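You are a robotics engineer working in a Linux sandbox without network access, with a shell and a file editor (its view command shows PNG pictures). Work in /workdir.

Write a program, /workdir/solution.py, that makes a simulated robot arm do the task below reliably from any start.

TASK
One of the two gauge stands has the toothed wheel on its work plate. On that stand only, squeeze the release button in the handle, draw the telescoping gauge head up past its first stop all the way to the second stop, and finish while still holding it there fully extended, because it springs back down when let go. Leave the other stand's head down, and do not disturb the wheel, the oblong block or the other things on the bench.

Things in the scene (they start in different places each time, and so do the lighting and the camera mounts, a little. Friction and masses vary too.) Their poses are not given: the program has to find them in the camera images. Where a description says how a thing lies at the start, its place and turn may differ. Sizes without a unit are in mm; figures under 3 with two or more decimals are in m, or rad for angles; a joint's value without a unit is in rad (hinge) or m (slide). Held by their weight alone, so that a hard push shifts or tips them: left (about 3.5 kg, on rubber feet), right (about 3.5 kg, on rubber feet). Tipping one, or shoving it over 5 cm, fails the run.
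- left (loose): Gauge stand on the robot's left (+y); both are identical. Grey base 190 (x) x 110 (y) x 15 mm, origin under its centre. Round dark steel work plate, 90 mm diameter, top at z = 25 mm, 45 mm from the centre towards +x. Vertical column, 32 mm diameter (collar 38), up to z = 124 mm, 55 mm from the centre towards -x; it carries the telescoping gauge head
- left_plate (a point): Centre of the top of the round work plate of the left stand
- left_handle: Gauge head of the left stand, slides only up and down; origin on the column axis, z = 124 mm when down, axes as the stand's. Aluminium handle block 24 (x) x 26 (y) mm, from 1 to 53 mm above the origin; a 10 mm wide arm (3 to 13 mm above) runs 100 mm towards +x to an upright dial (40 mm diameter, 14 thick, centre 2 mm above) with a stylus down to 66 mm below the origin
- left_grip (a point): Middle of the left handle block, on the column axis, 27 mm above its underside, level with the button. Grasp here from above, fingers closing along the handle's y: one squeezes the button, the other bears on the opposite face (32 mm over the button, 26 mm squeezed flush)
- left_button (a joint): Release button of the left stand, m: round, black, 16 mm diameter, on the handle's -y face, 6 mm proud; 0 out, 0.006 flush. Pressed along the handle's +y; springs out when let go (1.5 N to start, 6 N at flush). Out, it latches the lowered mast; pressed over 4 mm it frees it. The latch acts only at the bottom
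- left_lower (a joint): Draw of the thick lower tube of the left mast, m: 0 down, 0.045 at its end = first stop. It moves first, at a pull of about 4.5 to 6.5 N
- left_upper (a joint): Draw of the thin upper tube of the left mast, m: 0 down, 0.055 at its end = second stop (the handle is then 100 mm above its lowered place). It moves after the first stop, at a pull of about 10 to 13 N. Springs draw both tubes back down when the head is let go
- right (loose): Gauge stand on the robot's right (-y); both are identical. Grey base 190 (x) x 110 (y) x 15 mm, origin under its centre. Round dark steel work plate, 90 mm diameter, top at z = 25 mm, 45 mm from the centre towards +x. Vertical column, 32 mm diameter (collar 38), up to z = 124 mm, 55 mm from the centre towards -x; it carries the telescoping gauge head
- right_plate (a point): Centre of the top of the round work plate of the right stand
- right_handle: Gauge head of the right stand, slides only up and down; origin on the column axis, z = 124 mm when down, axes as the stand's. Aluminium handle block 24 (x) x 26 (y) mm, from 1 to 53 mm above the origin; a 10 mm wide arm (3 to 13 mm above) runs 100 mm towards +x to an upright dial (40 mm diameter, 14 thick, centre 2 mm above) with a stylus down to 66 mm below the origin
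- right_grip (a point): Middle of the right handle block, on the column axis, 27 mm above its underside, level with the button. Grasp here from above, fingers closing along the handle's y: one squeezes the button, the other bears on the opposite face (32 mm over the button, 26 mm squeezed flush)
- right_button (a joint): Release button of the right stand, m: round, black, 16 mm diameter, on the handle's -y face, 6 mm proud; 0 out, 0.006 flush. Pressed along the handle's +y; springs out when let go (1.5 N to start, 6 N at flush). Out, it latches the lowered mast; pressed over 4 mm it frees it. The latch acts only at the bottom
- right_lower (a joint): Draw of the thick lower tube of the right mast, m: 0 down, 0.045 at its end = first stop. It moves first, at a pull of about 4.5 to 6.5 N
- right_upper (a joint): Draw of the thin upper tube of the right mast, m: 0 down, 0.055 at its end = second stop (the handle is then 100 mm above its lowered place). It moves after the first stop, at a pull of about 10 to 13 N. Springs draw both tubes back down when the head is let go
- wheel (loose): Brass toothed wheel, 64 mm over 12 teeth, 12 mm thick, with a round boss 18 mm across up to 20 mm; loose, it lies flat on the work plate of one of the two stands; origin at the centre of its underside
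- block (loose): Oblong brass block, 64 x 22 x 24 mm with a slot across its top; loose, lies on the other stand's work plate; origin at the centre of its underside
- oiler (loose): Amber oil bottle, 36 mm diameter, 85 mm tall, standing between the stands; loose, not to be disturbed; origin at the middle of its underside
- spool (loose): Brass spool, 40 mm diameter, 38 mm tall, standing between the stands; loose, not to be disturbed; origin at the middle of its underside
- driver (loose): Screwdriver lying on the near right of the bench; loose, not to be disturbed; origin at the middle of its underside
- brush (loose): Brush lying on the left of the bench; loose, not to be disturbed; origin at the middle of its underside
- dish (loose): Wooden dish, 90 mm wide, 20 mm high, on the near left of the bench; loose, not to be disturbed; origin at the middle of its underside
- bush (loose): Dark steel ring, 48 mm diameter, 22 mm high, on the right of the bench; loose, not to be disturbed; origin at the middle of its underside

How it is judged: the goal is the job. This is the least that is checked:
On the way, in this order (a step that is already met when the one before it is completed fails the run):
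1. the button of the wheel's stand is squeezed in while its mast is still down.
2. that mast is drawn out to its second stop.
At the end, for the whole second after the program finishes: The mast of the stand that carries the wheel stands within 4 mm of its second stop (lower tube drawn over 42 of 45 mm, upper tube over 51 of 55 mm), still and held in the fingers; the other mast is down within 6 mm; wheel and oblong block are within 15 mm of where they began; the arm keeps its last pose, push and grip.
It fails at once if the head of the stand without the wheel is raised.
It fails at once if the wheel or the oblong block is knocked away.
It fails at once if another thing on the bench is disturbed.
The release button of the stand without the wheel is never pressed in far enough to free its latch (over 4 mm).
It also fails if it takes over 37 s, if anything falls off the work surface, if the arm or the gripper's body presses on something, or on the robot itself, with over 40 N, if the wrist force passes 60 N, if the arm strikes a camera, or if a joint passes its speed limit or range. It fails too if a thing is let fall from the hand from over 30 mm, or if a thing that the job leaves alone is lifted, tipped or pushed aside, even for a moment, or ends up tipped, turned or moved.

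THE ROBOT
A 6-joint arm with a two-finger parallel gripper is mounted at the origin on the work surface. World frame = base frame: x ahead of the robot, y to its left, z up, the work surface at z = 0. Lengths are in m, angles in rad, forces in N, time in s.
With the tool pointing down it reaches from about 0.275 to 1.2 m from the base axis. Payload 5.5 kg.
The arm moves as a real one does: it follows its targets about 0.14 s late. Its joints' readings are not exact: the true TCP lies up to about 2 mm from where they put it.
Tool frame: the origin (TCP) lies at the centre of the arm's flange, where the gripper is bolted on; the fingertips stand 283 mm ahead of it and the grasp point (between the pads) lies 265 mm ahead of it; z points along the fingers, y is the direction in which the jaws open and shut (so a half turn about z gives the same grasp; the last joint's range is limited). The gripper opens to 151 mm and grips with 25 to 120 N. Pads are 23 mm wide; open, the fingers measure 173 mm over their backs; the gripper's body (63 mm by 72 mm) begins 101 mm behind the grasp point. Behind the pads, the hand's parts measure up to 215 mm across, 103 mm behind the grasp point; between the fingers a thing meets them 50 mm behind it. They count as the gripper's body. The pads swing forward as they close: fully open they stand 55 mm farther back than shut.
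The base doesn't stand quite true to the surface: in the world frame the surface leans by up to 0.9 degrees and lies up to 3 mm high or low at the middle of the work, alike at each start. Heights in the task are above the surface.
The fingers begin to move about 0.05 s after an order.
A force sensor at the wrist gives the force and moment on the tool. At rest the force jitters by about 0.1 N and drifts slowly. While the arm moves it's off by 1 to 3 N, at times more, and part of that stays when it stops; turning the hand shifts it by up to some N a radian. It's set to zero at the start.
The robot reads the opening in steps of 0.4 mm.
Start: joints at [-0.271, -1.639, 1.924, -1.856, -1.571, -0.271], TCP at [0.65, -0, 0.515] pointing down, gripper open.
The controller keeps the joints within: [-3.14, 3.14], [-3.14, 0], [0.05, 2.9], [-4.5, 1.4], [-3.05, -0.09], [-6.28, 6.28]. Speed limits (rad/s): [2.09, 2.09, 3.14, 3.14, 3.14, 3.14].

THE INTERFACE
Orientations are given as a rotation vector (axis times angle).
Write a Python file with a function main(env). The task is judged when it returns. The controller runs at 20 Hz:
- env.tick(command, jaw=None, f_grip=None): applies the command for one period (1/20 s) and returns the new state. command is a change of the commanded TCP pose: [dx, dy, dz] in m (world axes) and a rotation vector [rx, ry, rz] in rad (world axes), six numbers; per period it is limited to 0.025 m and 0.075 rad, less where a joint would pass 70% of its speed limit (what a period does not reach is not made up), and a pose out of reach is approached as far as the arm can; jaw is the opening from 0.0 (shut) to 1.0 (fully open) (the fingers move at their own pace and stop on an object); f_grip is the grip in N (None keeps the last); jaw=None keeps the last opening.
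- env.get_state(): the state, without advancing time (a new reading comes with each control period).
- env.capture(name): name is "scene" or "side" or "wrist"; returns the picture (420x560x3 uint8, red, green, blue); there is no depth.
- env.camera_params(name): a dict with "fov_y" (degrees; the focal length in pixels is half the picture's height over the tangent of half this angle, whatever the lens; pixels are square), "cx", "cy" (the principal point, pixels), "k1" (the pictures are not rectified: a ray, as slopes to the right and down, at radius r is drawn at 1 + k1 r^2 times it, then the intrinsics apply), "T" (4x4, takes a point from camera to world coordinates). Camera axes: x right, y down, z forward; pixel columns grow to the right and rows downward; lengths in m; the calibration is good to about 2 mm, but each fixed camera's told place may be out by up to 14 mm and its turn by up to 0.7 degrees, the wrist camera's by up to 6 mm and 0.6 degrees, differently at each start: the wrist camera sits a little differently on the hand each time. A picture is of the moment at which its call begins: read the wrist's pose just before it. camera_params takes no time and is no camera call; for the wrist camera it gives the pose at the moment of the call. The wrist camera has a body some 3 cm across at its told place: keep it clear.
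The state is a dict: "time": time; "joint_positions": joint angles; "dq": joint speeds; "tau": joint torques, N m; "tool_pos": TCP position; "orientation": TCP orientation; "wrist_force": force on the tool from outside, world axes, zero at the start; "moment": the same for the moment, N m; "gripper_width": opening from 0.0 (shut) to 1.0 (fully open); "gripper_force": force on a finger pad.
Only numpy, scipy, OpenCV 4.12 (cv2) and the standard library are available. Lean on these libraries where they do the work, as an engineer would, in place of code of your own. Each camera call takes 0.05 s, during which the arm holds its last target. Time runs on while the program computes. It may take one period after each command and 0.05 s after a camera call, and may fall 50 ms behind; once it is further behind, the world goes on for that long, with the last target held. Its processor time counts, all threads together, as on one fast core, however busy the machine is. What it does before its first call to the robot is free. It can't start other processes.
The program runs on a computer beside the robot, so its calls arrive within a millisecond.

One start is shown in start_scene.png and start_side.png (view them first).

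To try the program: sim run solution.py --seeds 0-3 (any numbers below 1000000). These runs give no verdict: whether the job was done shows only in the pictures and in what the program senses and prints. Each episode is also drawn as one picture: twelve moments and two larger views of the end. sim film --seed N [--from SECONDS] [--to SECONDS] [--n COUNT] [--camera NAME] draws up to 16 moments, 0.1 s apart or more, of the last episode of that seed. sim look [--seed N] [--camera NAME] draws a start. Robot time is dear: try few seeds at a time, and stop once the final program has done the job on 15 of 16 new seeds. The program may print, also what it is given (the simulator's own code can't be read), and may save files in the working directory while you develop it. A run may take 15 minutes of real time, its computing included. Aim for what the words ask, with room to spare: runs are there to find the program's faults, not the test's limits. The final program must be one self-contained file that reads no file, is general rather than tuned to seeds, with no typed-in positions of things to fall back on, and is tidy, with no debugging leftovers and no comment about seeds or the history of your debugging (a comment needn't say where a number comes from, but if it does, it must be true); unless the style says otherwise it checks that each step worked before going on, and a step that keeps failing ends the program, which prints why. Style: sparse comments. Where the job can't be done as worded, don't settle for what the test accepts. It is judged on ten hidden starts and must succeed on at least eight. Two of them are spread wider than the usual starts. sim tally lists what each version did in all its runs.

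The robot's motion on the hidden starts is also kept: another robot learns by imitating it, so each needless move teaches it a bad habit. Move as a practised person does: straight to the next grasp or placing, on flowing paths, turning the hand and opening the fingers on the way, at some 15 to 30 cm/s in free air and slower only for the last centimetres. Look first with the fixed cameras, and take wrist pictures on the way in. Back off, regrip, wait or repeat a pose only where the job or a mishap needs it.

View /workdir/start_scene.png

View /workdir/start_side.png

```bash
cd /workdir; ls -la; sim --help; nproc; python3 -V
```

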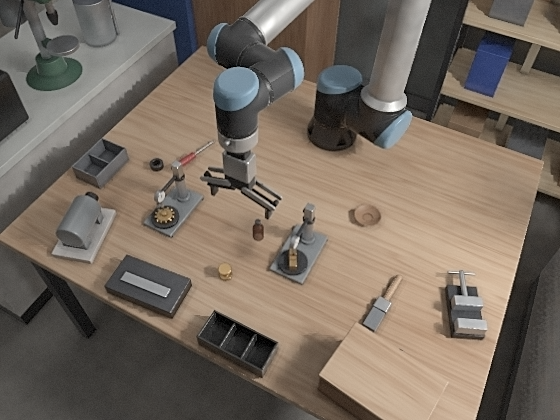

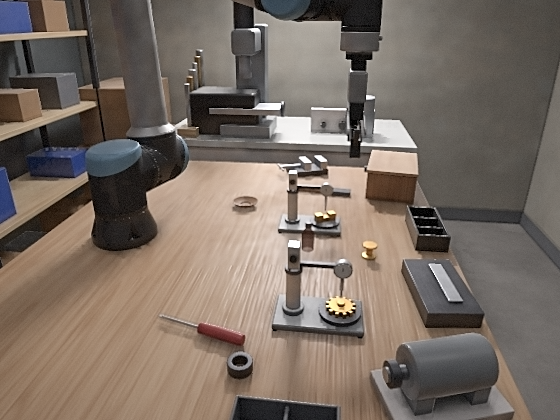

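```text
total 704
drwxr-xr-x  3 agent agent   4096 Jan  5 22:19 .
drwxr-xr-x 23 root  root    4096 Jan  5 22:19 ..
drwxr-xr-x  2 agent agent   4096 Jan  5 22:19 pics
-rw-r--r--  1 agent agent 360504 Jan  1  1970 start_scene.png
-rw-r--r--  1 agent agent 342338 Jan  1  1970 start_side.png
usage: sim [-h] {run,look,film,tally} ...

positional arguments:
  {run,look,film,tally}

options:
  -h, --help            show this help message and exit
4
Python 3.13.15
```

```bash
cd /workdir; for c in run look film tally; do sim $c --help; done; ls pics; sim look --seed 1 --camera wrist; python3 -c "import cv2,scipy;print(cv2.__version__,scipy.__version__)"; python3 -c "import matplotlib"
```

```text
usage: sim run [-h] [--seeds SEEDS] [--film] program

positional arguments:
  program

options:
  -h, --help     show this help message and exit
  --seeds SEEDS
  --film
usage: sim look [-h] [--seed SEED] [--camera CAMERA]

options:
  -h, --help       show this help message and exit
  --seed SEED
  --camera CAMERA
usage: sim film [-h] [--seed SEED] [--from START] [--to STOP] [--n N]
                [--camera CAMERA]

options:
  -h, --help       show this help message and exit
  --seed SEED
  --from START
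  --to STOP
  --n N
  --camera CAMERA
usage: sim tally [-h] [program]

positional arguments:
  program

options:
  -h, --help  show this help message and exit
picture: /workdir/pics/look_1.png
4.12.0 1.16.1
Traceback (most recent call last):
  File "<string>", line 1, in <module>
    import matplotlib
ModuleNotFoundError: No module named 'matplotlib'
```

View /workdir/pics/look_1.png

```bash
cd /workdir; mkdir -p data; cat > grab.py <<'E'
import numpy as np, pickle, time
def main(env):
    d={'state':env.get_state()}
    for n in ('scene','side','wrist'):
        p=env.camera_params(n); d[n]=(env.capture(n),p)
    print(d['state']); print({n:d[n][1] for n in ('scene','side','wrist')})
    pickle.dump(d,open('data/s_%d.pkl'%(abs(d['scene'][1]['T'][0][3])*1e7),'wb'))
E
time sim run grab.py --seeds 0-1; ls data
```

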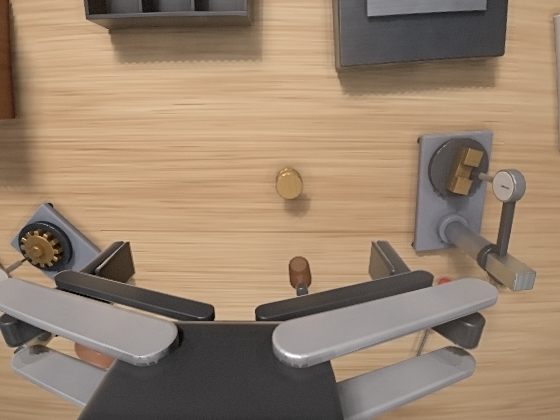

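```text
seed 0: ran (1.45 s)
  peaks (forces smoothed over 0.04 s; joint_speed as a share of its limit): {'wrist_N': 0.04, 'joint_speed': 0.0}
  printed:
    {'time': 0.0, 'joint_positions': array([-0.27102081, -1.63871154,  1.92424008, -1.85629217, -1.57080026,
           -0.27105436]), 'dq': array([ 3.82106711e-04, -3.23870231e-04, -1.52647574e-03,  1.42178591e-04,
           -1.61656538e-03, -7.19997071e-05]), 'tau': array([-2.13999375e-02, -4.01729580e+01, -4.72637602e+01, -4.55115540e+00,
            1.25535005e-03,  3.18963077e-03]), 'tool_pos': array([ 6.50000012e-01, -1.58711900e-05,  5.15190393e-01]), 'orientation': array([-3.14158769e+00, -5.27046205e-05,  5.11301125e-05]), 'wrist_force': array([0., 0., 0.]), 'moment': array([-5.86047481e-05, -8.24587528e-04,  4.98801571e-04]), 'gripper_force': 0.0, 'gripper_width': 1.0001458885941645}
    {'scene': {'fov_y': 45.12649372333516, 'cx': 278.21097502143107, 'cy': 200.01027435435682, 'k1': -0.058904626260405095, 'T': array([[-0.47740304,  0.67604509, -0.5612926 ,  1.3456966 ],
           [ 0.87856933,  0.37759697, -0.29246615,  0.48152463],
           [ 0.01422208, -0.6327587 , -0.77421842,  1.32639713],
           [ 0.        ,  0.        ,  0.        ,  1.        ]])}, 'side': {'fov_y': 53.05579882281709, 'cx': 278.16160845557965, 'cy': 207.12178078196987, 'k1': -0.06057269659699617, 'T': array([[ 9.93595802e-01,  4.48152079e-02, -1.03725499e-01,
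             6.06954067e-01],
           [ 1.12991224e-01, -3.98983315e-01,  9.09969943e-01,
            -1.03387461e+00],
           [-6.04251142e-04, -9.15862387e-01, -4.01491872e-01,
             5.71753531e-01],
           [ 0.00000000e+00,  0.00000000e+00,  0.00000000e+00,
             1.00000000e+00]])}, 'wrist': {'fov_y': 70.34370418024727, 'cx': 278.1244485210653, 'cy': 207.0858635231687, 'k1': -0.06006880675967848, 'T': array([[ 5.10607662e-04, -9.43904284e-01, -3.30218778e-01,
             7.38744576e-01],
           [-9.99999869e-01, -4.67941969e-04, -2.08695476e-04,
            -1.44967015e-02],
           [ 4.24653290e-05,  3.30218841e-01, -9.43904399e-01,
             4.54818313e-01],
           [ 0.00000000e+00,  0.00000000e+00,  0.00000000e+00,
             1.00000000e+00]])}}
seed 1: ran (1.45 s)
  peaks (forces smoothed over 0.04 s; joint_speed as a share of its limit): {'wrist_N': 0.04, 'joint_speed': 0.0}
  printed:
    {'time': 0.0, 'joint_positions': array([-0.2709955 , -1.63868835,  1.92420479, -1.85631736, -1.57079311,
           -0.27098743]), 'dq': array([-0.00028924,  0.00014938, -0.00138329,  0.00050582,  0.00025158,
            0.00077509]), 'tau': array([-1.97157658e-02, -4.01831422e+01, -4.72599163e+01, -4.55000203e+00,
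            9.83751402e-03,  7.31539073e-03]), 'tool_pos': array([ 6.50019963e-01, -4.10136552e-06,  5.15202461e-01]), 'orientation': array([-3.14159079e+00,  1.26838578e-05, -8.30822177e-06]), 'wrist_force': array([0., 0., 0.]), 'moment': array([0.00955744, 0.00637126, 0.00360135]), 'gripper_force': 0.0, 'gripper_width': 1.0001458885941645}
    {'scene': {'fov_y': 45.12649372333516, 'cx': 278.21097502143107, 'cy': 200.01027435435682, 'k1': -0.058904626260405095, 'T': array([[-0.45751665,  0.68454018, -0.5675238 ,  1.3521502 ],
           [ 0.88916231,  0.35815583, -0.28480657,  0.46012009],
           [ 0.00830042, -0.63492452, -0.77252958,  1.28192273],
           [ 0.        ,  0.        ,  0.        ,  1.        ]])}, 'side': {'fov_y': 53.05579882281709, 'cx': 278.16160845557965, 'cy': 207.12178078196987, 'k1': -0.06057269659699617, 'T': array([[ 0.9948415 ,  0.01033014, -0.10091418,  0.60646295],
           [ 0.09586997, -0.42089495,  0.90202904, -1.02001213],
           [-0.03315618, -0.90705057, -0.41971411,  0.58818913],
           [ 0.        ,  0.        ,  0.        ,  1.        ]])}, 'wrist': {'fov_y': 70.34370418024727, 'cx': 278.1244485210653, 'cy': 207.0858635231687, 'k1': -0.06006880675967848, 'T': array([[ 5.10607662e-04, -9.43904284e-01, -3.30218778e-01,
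             7.38744530e-01],
           [-9.99999869e-01, -4.67941969e-04, -2.08695476e-04,
            -1.44939176e-02],
           [ 4.24653290e-05,  3.30218841e-01, -9.43904399e-01,
             4.54814440e-01],
           [ 0.00000000e+00,  0.00000000e+00,  0.00000000e+00,
             1.00000000e+00]])}}
2 run
s_13456965.pkl
s_13521502.pkl

real	0m2.996s
user	0m0.024s
sys	0m0.004s
```

```bash
cd /workdir; sed -i '/print/d; s#open(.data/s_.*#open("data/last.pkl","wb"))#' grab.py; rm data/*; for s in $(seq 0 19); do sim run grab.py --seeds $s >/dev/null; mv data/last.pkl data/s$s.pkl; done
cat > mont.py <<'E'
import pickle,cv2,numpy as np
for n,(x0,x1,y0,y1) in dict(scene=(90,390,120,330),side=(190,430,150,380),wrist=(0,560,60,380)).items():
    ims=[cv2.resize(pickle.load(open(f'data/s{s}.pkl','rb'))[n][0][y0:y1,x0:x1,::-1],(400,int(400*(y1-y0)/(x1-x0))),interpolation=cv2.INTER_CUBIC) for s in range(20)]
    cv2.imwrite(f'pics/m_{n}.png',np.vstack([np.hstack(ims[i:i+5]) for i in range(0,20,5)]))
E
python3 mont.py
```

View /workdir/pics/m_scene.png

View /workdir/pics/m_side.png

View /workdir/pics/m_wrist.png

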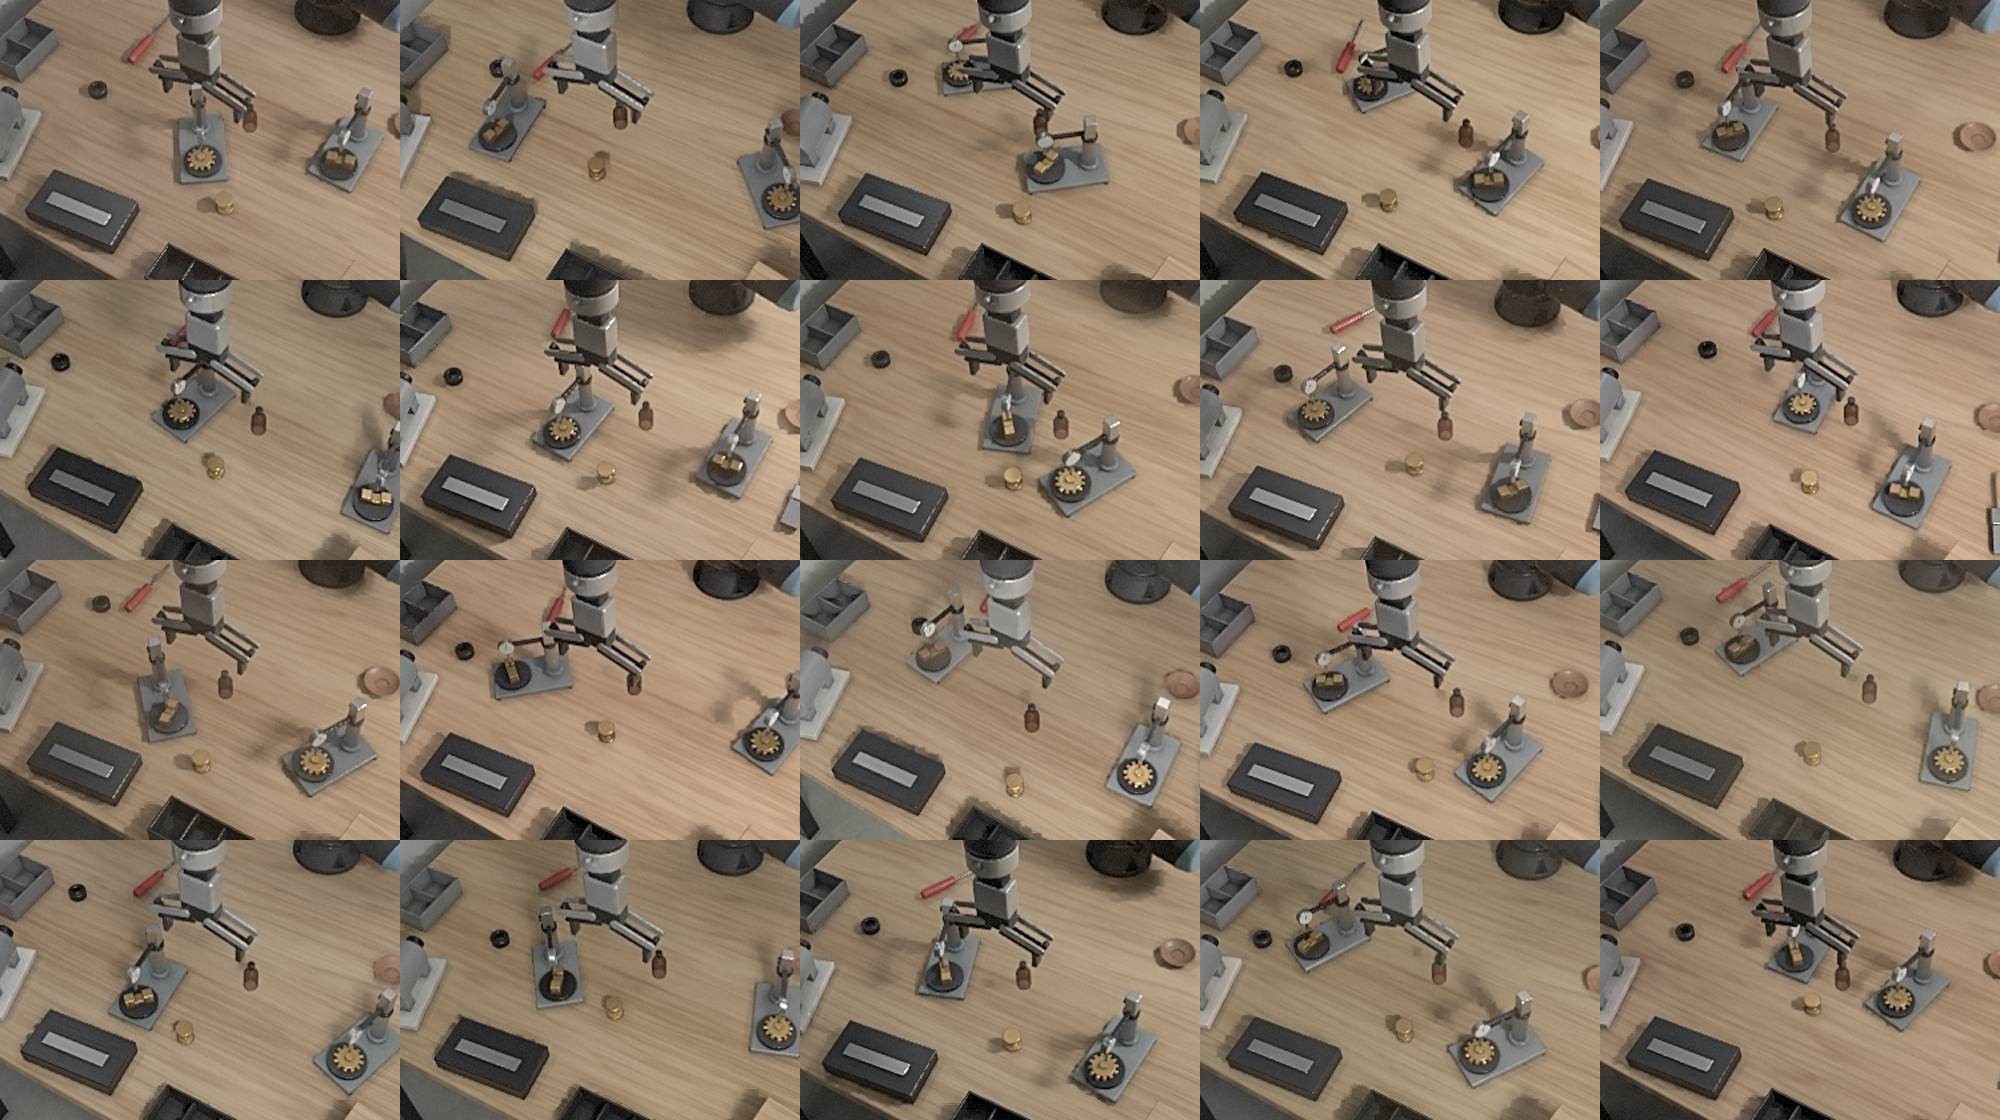

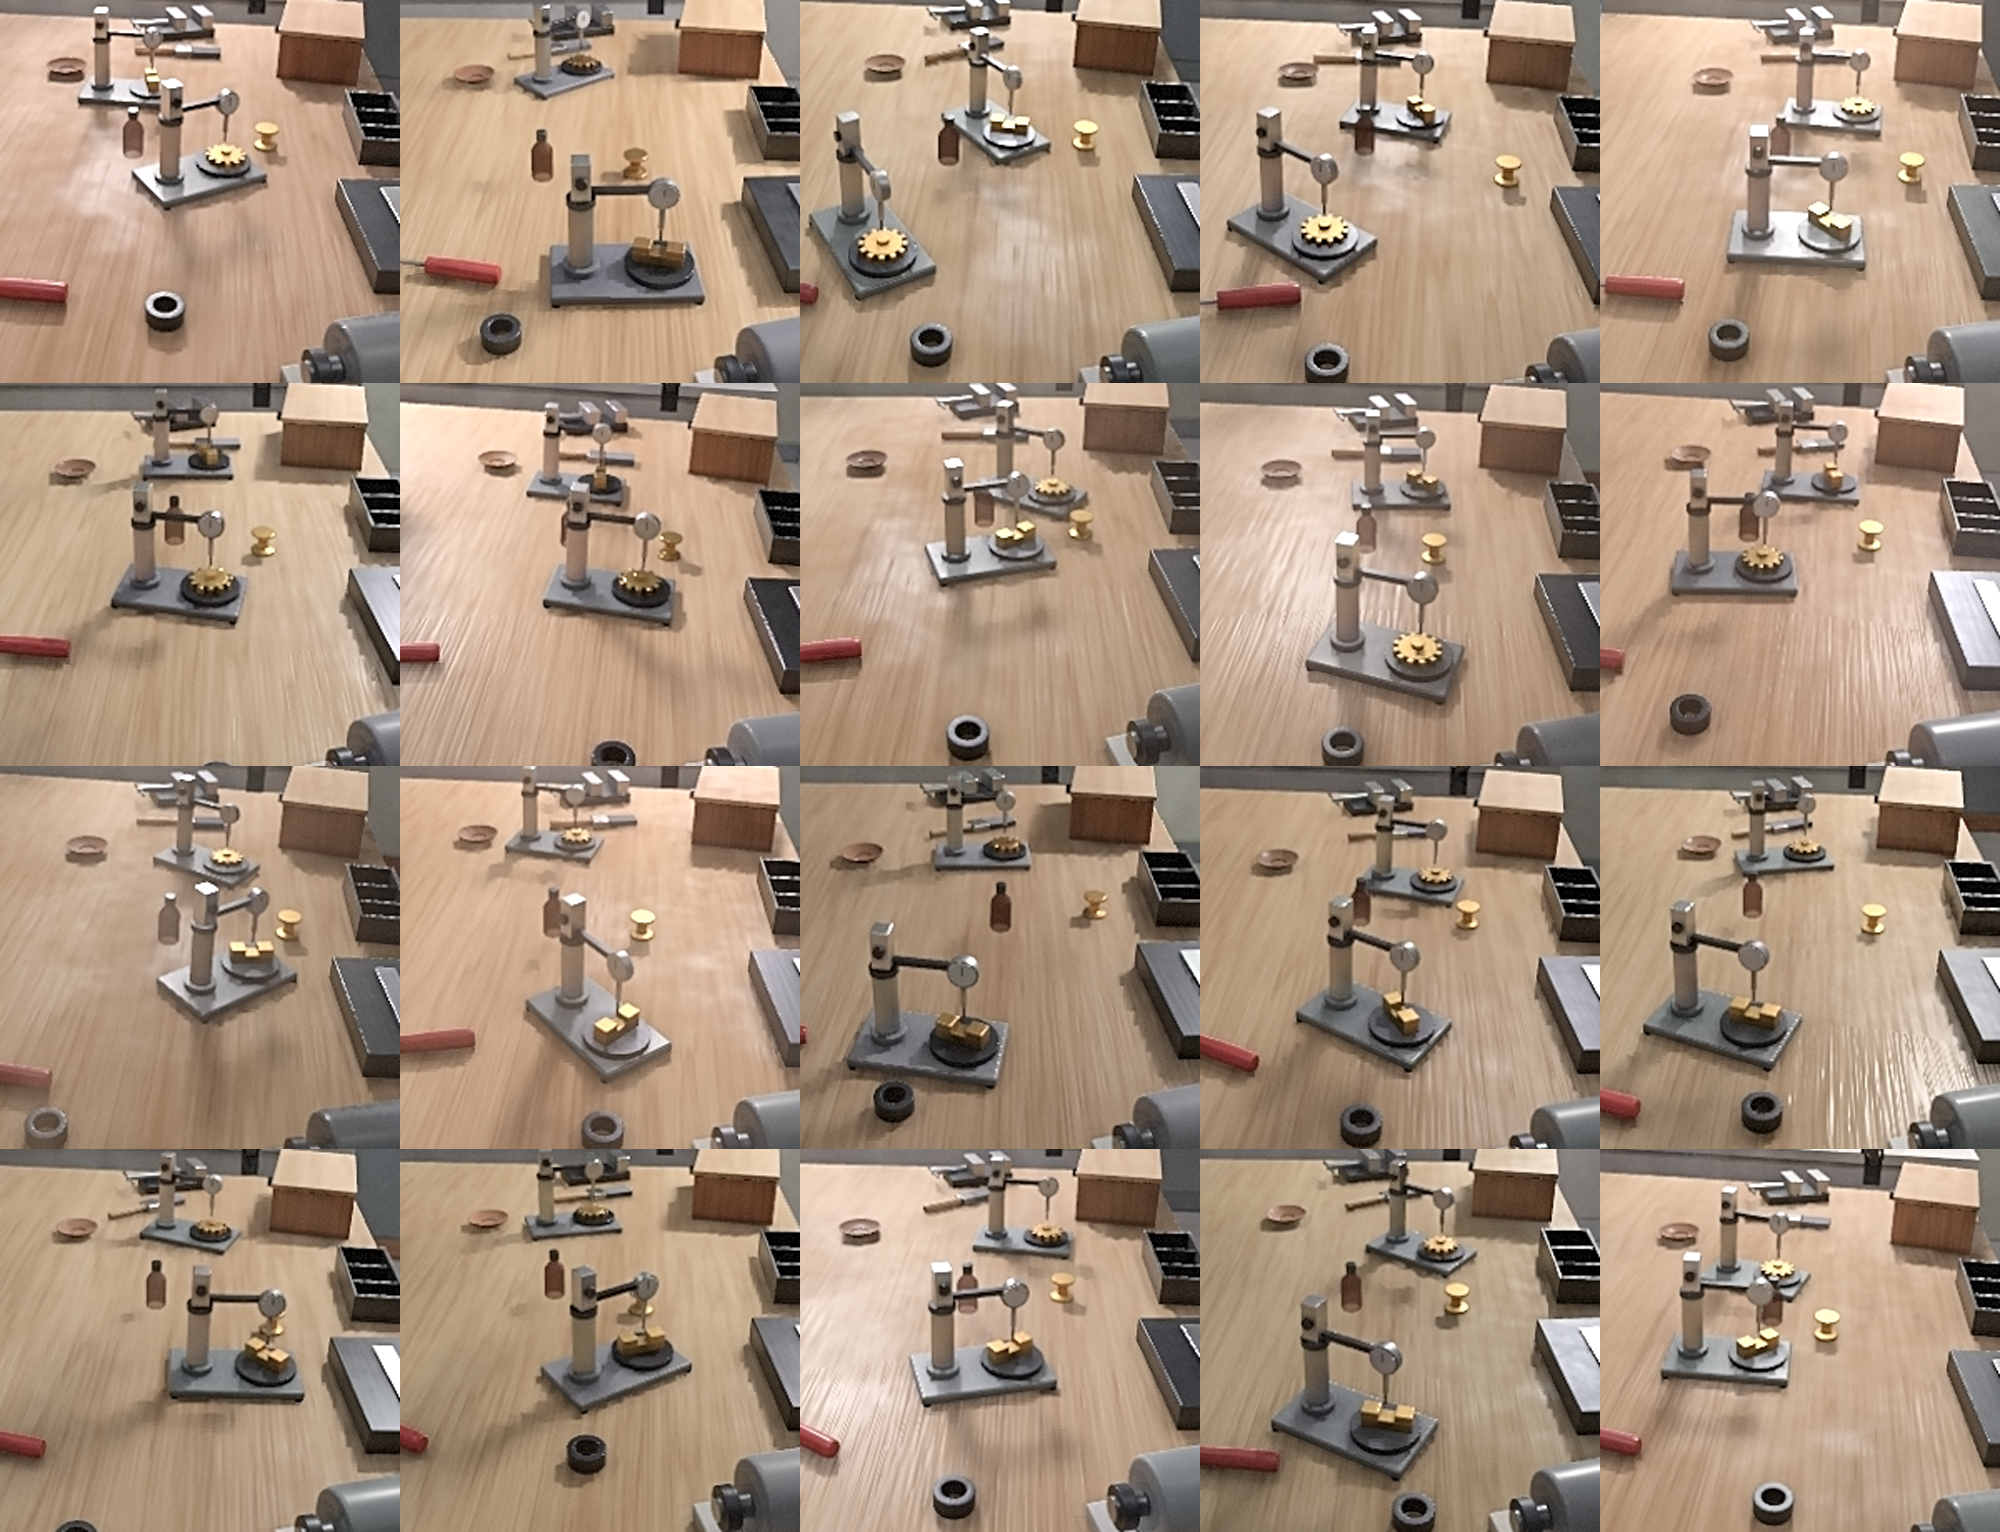

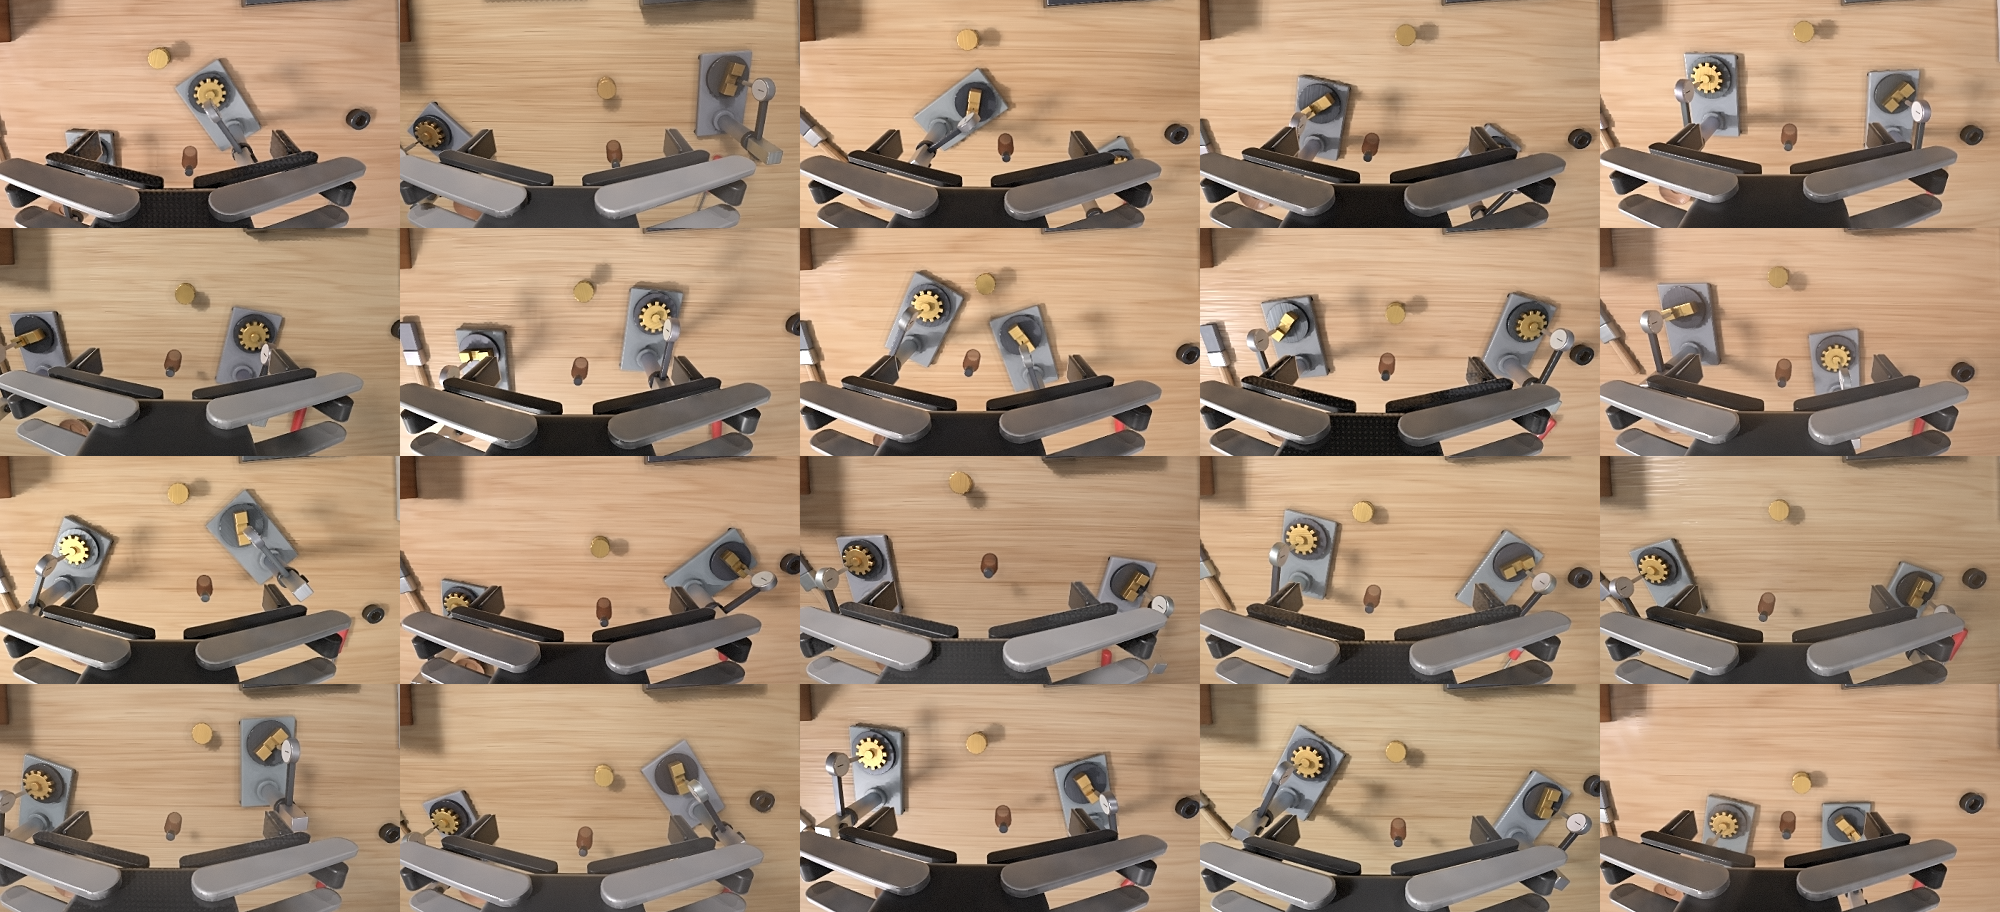

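```bash
cd /workdir; cat > t1.py <<'E'
import pickle,cv2,numpy as np
def proj(p,P):
    T=np.array(p['T']);c=(P-T[:3,3])@T[:3,:3];s=c[...,:2]/c[...,2:]
    f=210/np.tan(np.radians(p['fov_y'])/2)
    return s*(1+p['k1']*(s**2).sum(-1,keepdims=True))*f+[p['cx'],p['cy']]
X,Y=np.meshgrid(np.arange(.35,.95,.003),np.arange(-.5,.5,.003),indexing='ij')
rows=[]
for s in (0,2,4,7,8,10,12,18):
    d=pickle.load(open(f'data/s{s}.pkl','rb'));r=[]
    for n in('scene','side'):
        im,p=d[n];uv=proj(p,np.dstack([X,Y,X*0+.015])).astype('f4')
        w=cv2.remap(im,uv,None,1);f=cv2.GaussianBlur(w.astype('f4'),(0,0),.8)+8
        R,G,B=cv2.split(f);warm=np.log(R/B);m=np.median(warm)
        yl=np.log(G/B)-np.log(R/G)
        g=lambda a:cv2.cvtColor(np.clip(a*255,0,255).astype('u1'),cv2.COLOR_GRAY2BGR)
        print(s,n,m,np.median(yl))
        r+=[w[...,::-1],g(warm/m*.5),g((yl-np.median(yl))*2+.2)]
    rows.append(np.hstack(r))
cv2.imwrite('pics/t.png',np.vstack(rows))
E
python3 t1.py
```

View /workdir/pics/t.png

```text
0 scene 0.30835867 0.0055518
0 side 0.3093769 -0.037396863
2 scene 0.3332874 0.044623025
2 side 0.2903633 0.030598298
4 scene 0.33055204 0.029254198
4 side 0.2839614 -0.004811384
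7 scene 0.33899775 0.03355162
7 side 0.3021743 8.018315e-05
8 scene 0.3102005 0.016444474
8 side 0.26564676 -0.018454693
10 scene 0.33891612 0.027644403
10 side 0.29680192 0.0044211
12 scene 0.30954957 0.0332319
12 side 0.32825747 0.019849785
18 scene 0.30665338 0.07556191
18 side 0.29224724 0.047527075
```

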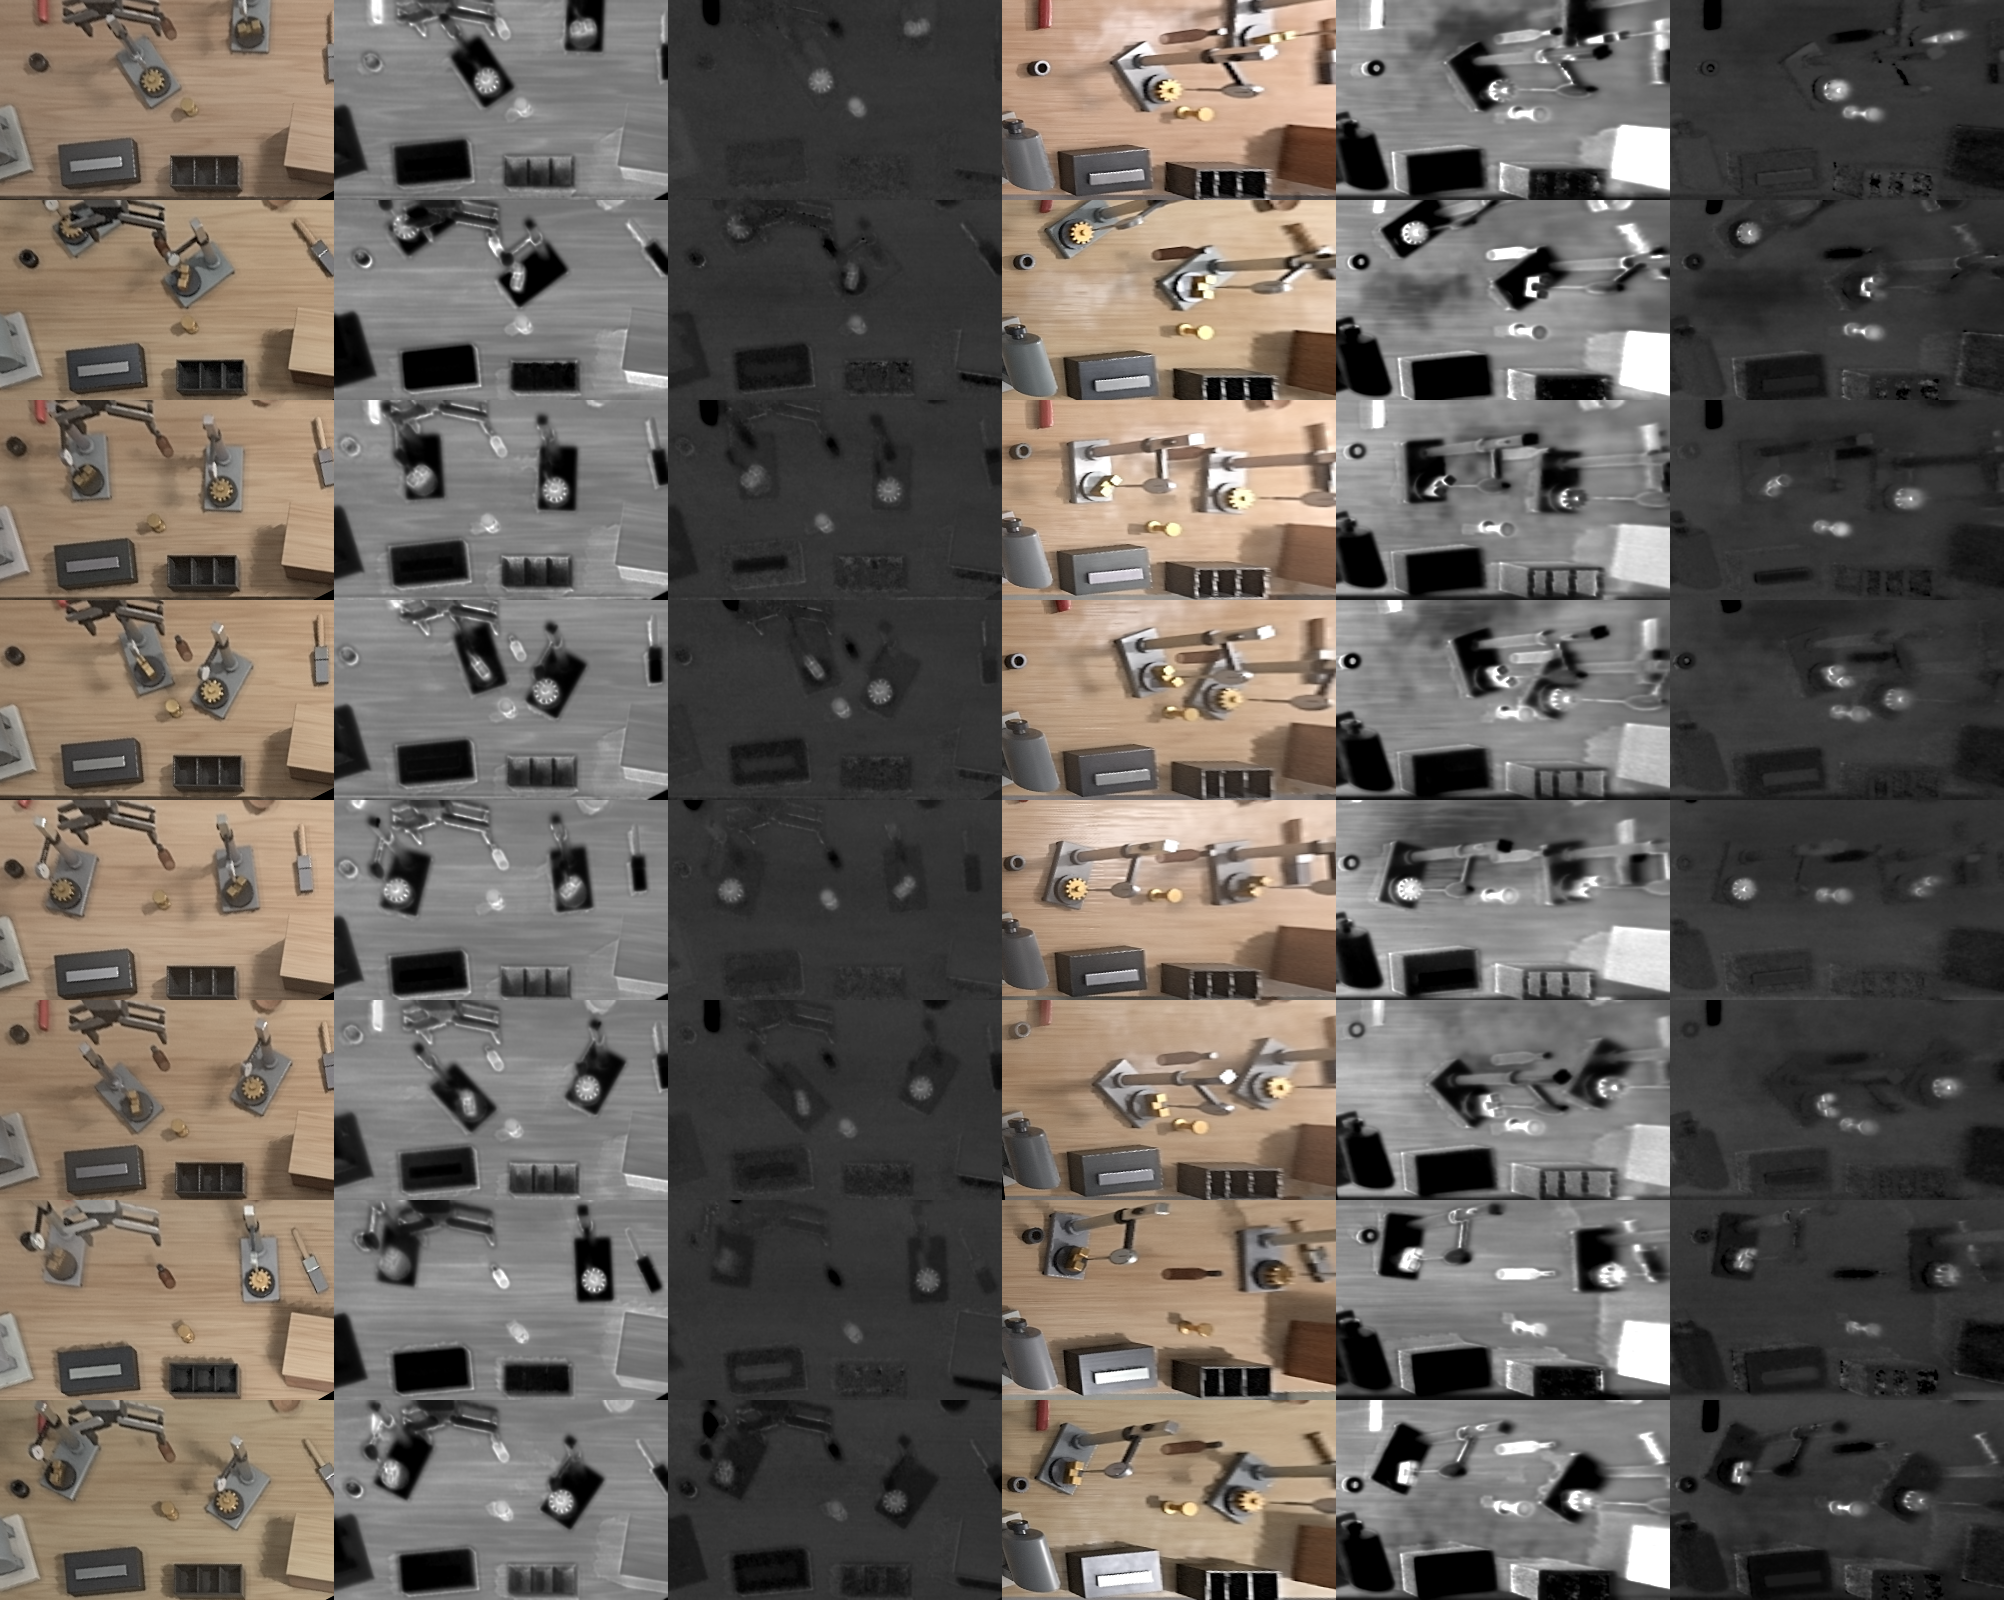

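```bash
cd /workdir; cat > coarse.py <<'E'
import cv2
import numpy as np
from scipy.spatial.transform import Rotation as Rot
cv2.setNumThreads(1)
BASE_HALF = (0.095, 0.055)
BASE_TOP = 0.015
PLATE_X = 0.045
COLUMN_X = -0.055
WHEEL_TOP = 0.037

def rot_z(a):
    c, s = np.cos(a), np.sin(a)
    return np.array([[c, -s, 0], [s, c, 0], [0, 0, 1]])

class View:
    def __init__(self, image, params):
        self.image = image
        self.T = np.array(params["T"])
        self.focal = image.shape[0] / 2 / np.tan(np.radians(params["fov_y"]) / 2)
        self.centre = np.array([params["cx"], params["cy"]])
        self.k1 = params["k1"]
    def project(self, points):
        c = (points - self.T[:3, 3]) @ self.T[:3, :3]
        s = np.clip(c[..., :2] / np.maximum(c[..., 2:], 1e-3), -1.5, 1.5)
        return s * (1 + self.k1 * (s ** 2).sum(-1, keepdims=True)) * self.focal + self.centre
    def from_above(self, xs, ys, z):
        x, y = np.meshgrid(xs, ys, indexing="ij")
        uv = self.project(np.dstack([x, y, np.full_like(x, z)])).astype(np.float32)
        seen = ((uv >= 0) & (uv < np.array(self.image.shape[1::-1]) - 1)).all(-1)
        return cv2.remap(self.image, uv, None, cv2.INTER_CUBIC).astype(np.float32), seen

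def colour_maps(view, xs, ys):
    rgb, seen = view.from_above(xs, ys, BASE_TOP - 0.003)
    r, g, b = cv2.split(np.log(rgb + 8))
    grey = np.clip((0.8 - (r - b) / np.median((r - b)[seen])) / 0.4, 0, 1) * seen
    rgb, seen = view.from_above(xs, ys, WHEEL_TOP)
    r, g, b = cv2.split(np.log(rgb + 8))
    yellow = 2 * g - r - b
    brass = np.clip((yellow - np.median(yellow[seen]) - 0.02) / 0.06, 0, 1) * seen
    return grey.astype(np.float32), brass.astype(np.float32)

CELL=0.005
YAWS=np.radians(np.arange(-180,180,7.5))
def base_template(yaw):
    k = np.arange(-34, 35) * CELL
    u, v = np.meshgrid(k, k, indexing="ij")
    x, y = np.cos(yaw) * u + np.sin(yaw) * v + PLATE_X, np.cos(yaw) * v - np.sin(yaw) * u
    out = np.maximum(abs(x) - BASE_HALF[0], abs(y) - BASE_HALF[1])
    base = (out < 0) & (np.hypot(u, v) > 0.038)
    rim = (out > 0.003) & (out < 0.018)
    return (base / base.sum() - 0.8*rim / rim.sum()).astype(np.float32)
TEMPLATES=[base_template(a) for a in YAWS]

def stand_scores(view, xs, ys):
    grey, brass = colour_maps(view, xs, ys)
    part = np.minimum(cv2.GaussianBlur(brass, (0, 0), 0.015 / CELL), 0.5)
    return np.array([cv2.filter2D(grey, -1, t, borderType=cv2.BORDER_CONSTANT) * (0.3+1.4*part) for t in TEMPLATES])

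def toothiness(view, plate):
    k = np.arange(-40, 41) * 0.0015
    rgb, _ = view.from_above(plate[0] + k, plate[1] + k, WHEEL_TOP)
    tone = np.log(rgb[..., 0] + rgb[...,1] + 30)
    u, v = np.meshgrid(k[18:-18], k[18:-18], indexing="ij")
    ring = (abs(np.hypot(u, v) - 0.0285) < 0.003).astype(np.float32)
    phase = 12 * np.arctan2(v, u)
    corr = [cv2.matchTemplate(tone, f(phase).astype(np.float32), cv2.TM_CCOEFF_NORMED, mask=ring) for f in (np.cos, np.sin)]
    return float(np.nan_to_num(np.hypot(*corr),posinf=0).max())

def survey(views):
    xs, ys = np.arange(0.25, 1.0, CELL), np.arange(-0.6, 0.6, CELL)
    scores = [stand_scores(v, xs, ys) for v in views]
    slack = np.ones((9, 9), np.uint8)
    total = sum(np.array([cv2.dilate(layer, slack) for layer in s]) for s in scores)+.05*sum(scores)
    out=[]
    for _ in range(3):
        a, i, j = np.unravel_index(total.argmax(), total.shape)
        best=total[a,i,j]
        total[:, np.hypot(*np.meshgrid(xs - xs[i], ys - ys[j], indexing="ij")) < 0.1] = 0
        per=[]
        for v,s in zip(views,scores):
            i0,j0=max(i-4,0),max(j-4,0)
            w=s[a,i0:i+5,j0:j+5]; di,dj=np.unravel_index(w.argmax(),w.shape)
            p=(xs[i0+di],ys[j0+dj])
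            per.append((*p,w.max(),toothiness(v,p)))
        out.append((best,YAWS[a],np.array(per)))
    return out
if __name__=='__main__':
    import pickle,time
    np.set_printoptions(precision=3,suppress=True,linewidth=200)
    for s in range(20):
        d=pickle.load(open(f'data/s{s}.pkl','rb'));t=time.process_time()
        o=survey([View(*d[n]) for n in('scene','side')])
        print(s,'%.2f'%(time.process_time()-t),'third %.2f'%o[2][0])
        for b,y,p in sorted(o[:2],key=lambda q:q[2][0,1]): print('   %.2f %6.1f'%(b,np.degrees(y)),p.ravel())
E
python3 coarse.py
```

```text
0 0.32 third 0.63
   1.53   30.0 [ 0.6   -0.035  0.823  0.772  0.62  -0.035  0.646  0.521]
   1.54    0.0 [0.445 0.25  0.846 0.318 0.465 0.26  0.629 0.23 ]
1 0.20 third 0.57
   1.29    7.5 [ 0.67  -0.285  0.44   0.217  0.66  -0.3    0.799  0.174]
   1.40   45.0 [0.53  0.37  0.742 0.846 0.53  0.345 0.611 0.356]
2 0.20 third 0.62
   1.32  -52.5 [ 0.45  -0.28   0.472  0.352  0.455 -0.29   0.785  0.732]
   1.59  -52.5 [0.595 0.06  0.733 0.241 0.61  0.055 0.791 0.241]
3 0.19 third 0.57
   1.34  -37.5 [ 0.48  -0.245  0.491  0.373  0.475 -0.245  0.789  0.649]
   1.66  -15.0 [0.595 0.155 0.842 0.22  0.6   0.14  0.745 0.173]
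4 0.20 third 0.44
   1.58    0.0 [ 0.59  -0.235  0.725  0.23   0.61  -0.23   0.784  0.224]
   1.72    0.0 [0.625 0.17  0.883 0.808 0.64  0.175 0.766 0.396]
5 0.19 third 0.46
   1.59   -7.5 [ 0.58  -0.15   0.74   0.732  0.575 -0.12   0.791  0.569]
   1.73    0.0 [0.57  0.345 0.872 0.24  0.565 0.38  0.801 0.121]
6 0.19 third 0.52
   1.66    0.0 [ 0.645 -0.125  0.797  0.785  0.64  -0.11   0.792  0.533]
   1.70    0.0 [0.55  0.255 0.858 0.292 0.55  0.275 0.765 0.171]
7 0.19 third 0.55
   1.60   15.0 [ 0.565 -0.055  0.842  0.224  0.58  -0.05   0.684  0.239]
   1.38  -30.0 [0.63  0.14  0.778 0.815 0.64  0.15  0.545 0.486]
8 0.19 third 0.82
   1.51  -15.0 [ 0.635 -0.3    0.806  0.775  0.615 -0.3    0.64   0.794]
   1.52    7.5 [0.625 0.215 0.859 0.223 0.61  0.21  0.593 0.199]
9 0.20 third 0.44
   1.59    7.5 [ 0.535 -0.08   0.726  0.761  0.53  -0.09   0.798  0.63 ]
   1.75    0.0 [0.635 0.24  0.906 0.301 0.63  0.24  0.759 0.146]
10 0.19 third 0.62
   1.56   45.0 [ 0.67  -0.085  0.806  0.261  0.66  -0.075  0.687  0.196]
   1.62  -30.0 [0.62  0.26  0.842 0.84  0.61  0.28  0.713 0.432]
11 0.19 third 0.49
   1.70  -52.5 [ 0.59  -0.315  0.855  0.298  0.595 -0.29   0.783  0.235]
   1.58   -7.5 [0.47  0.31  0.853 0.777 0.475 0.35  0.677 0.38 ]
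12 0.19 third 0.61
   1.13   -7.5 [ 0.55  -0.31   0.266  0.195  0.53  -0.305  0.818  0.205]
   1.74    0.0 [0.6   0.28  0.881 0.817 0.575 0.285 0.788 0.351]
13 0.19 third 0.63
   1.68  -30.0 [ 0.585 -0.255  0.807  0.267  0.58  -0.25   0.798  0.195]
   1.75  -15.0 [0.63  0.19  0.909 0.787 0.63  0.2   0.765 0.44 ]
14 0.19 third 0.66
   1.44  -15.0 [ 0.53  -0.26   0.619  0.143  0.52  -0.29   0.776  0.207]
   1.65   15.0 [0.575 0.315 0.846 0.826 0.57  0.28  0.76  0.351]
15 0.20 third 0.69
   1.70    0.0 [ 0.69  -0.15   0.801  0.265  0.69  -0.165  0.821  0.182]
   1.72  -22.5 [0.6   0.325 0.883 0.837 0.6   0.315 0.761 0.354]
16 0.20 third 0.84
   1.58   37.5 [ 0.64  -0.155  0.774  0.21   0.63  -0.185  0.758  0.206]
   1.63   15.0 [0.535 0.35  0.846 0.789 0.525 0.32  0.727 0.364]
17 0.20 third 0.69
   1.45   15.0 [ 0.615 -0.2    0.628  0.186  0.59  -0.2    0.764  0.225]
   1.74   -7.5 [0.67  0.245 0.89  0.814 0.65  0.24  0.784 0.423]
18 0.20 third 0.66
   1.44  -30.0 [ 0.58  -0.315  0.587  0.222  0.565 -0.32   0.796  0.236]
   1.54  -37.5 [0.66  0.185 0.747 0.817 0.645 0.2   0.73  0.44 ]
19 0.20 third 0.62
   1.54    0.0 [ 0.49  -0.13   0.654  0.22   0.505 -0.13   0.817  0.223]
   1.58  -15.0 [0.485 0.145 0.846 0.725 0.505 0.14  0.667 0.503]
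```

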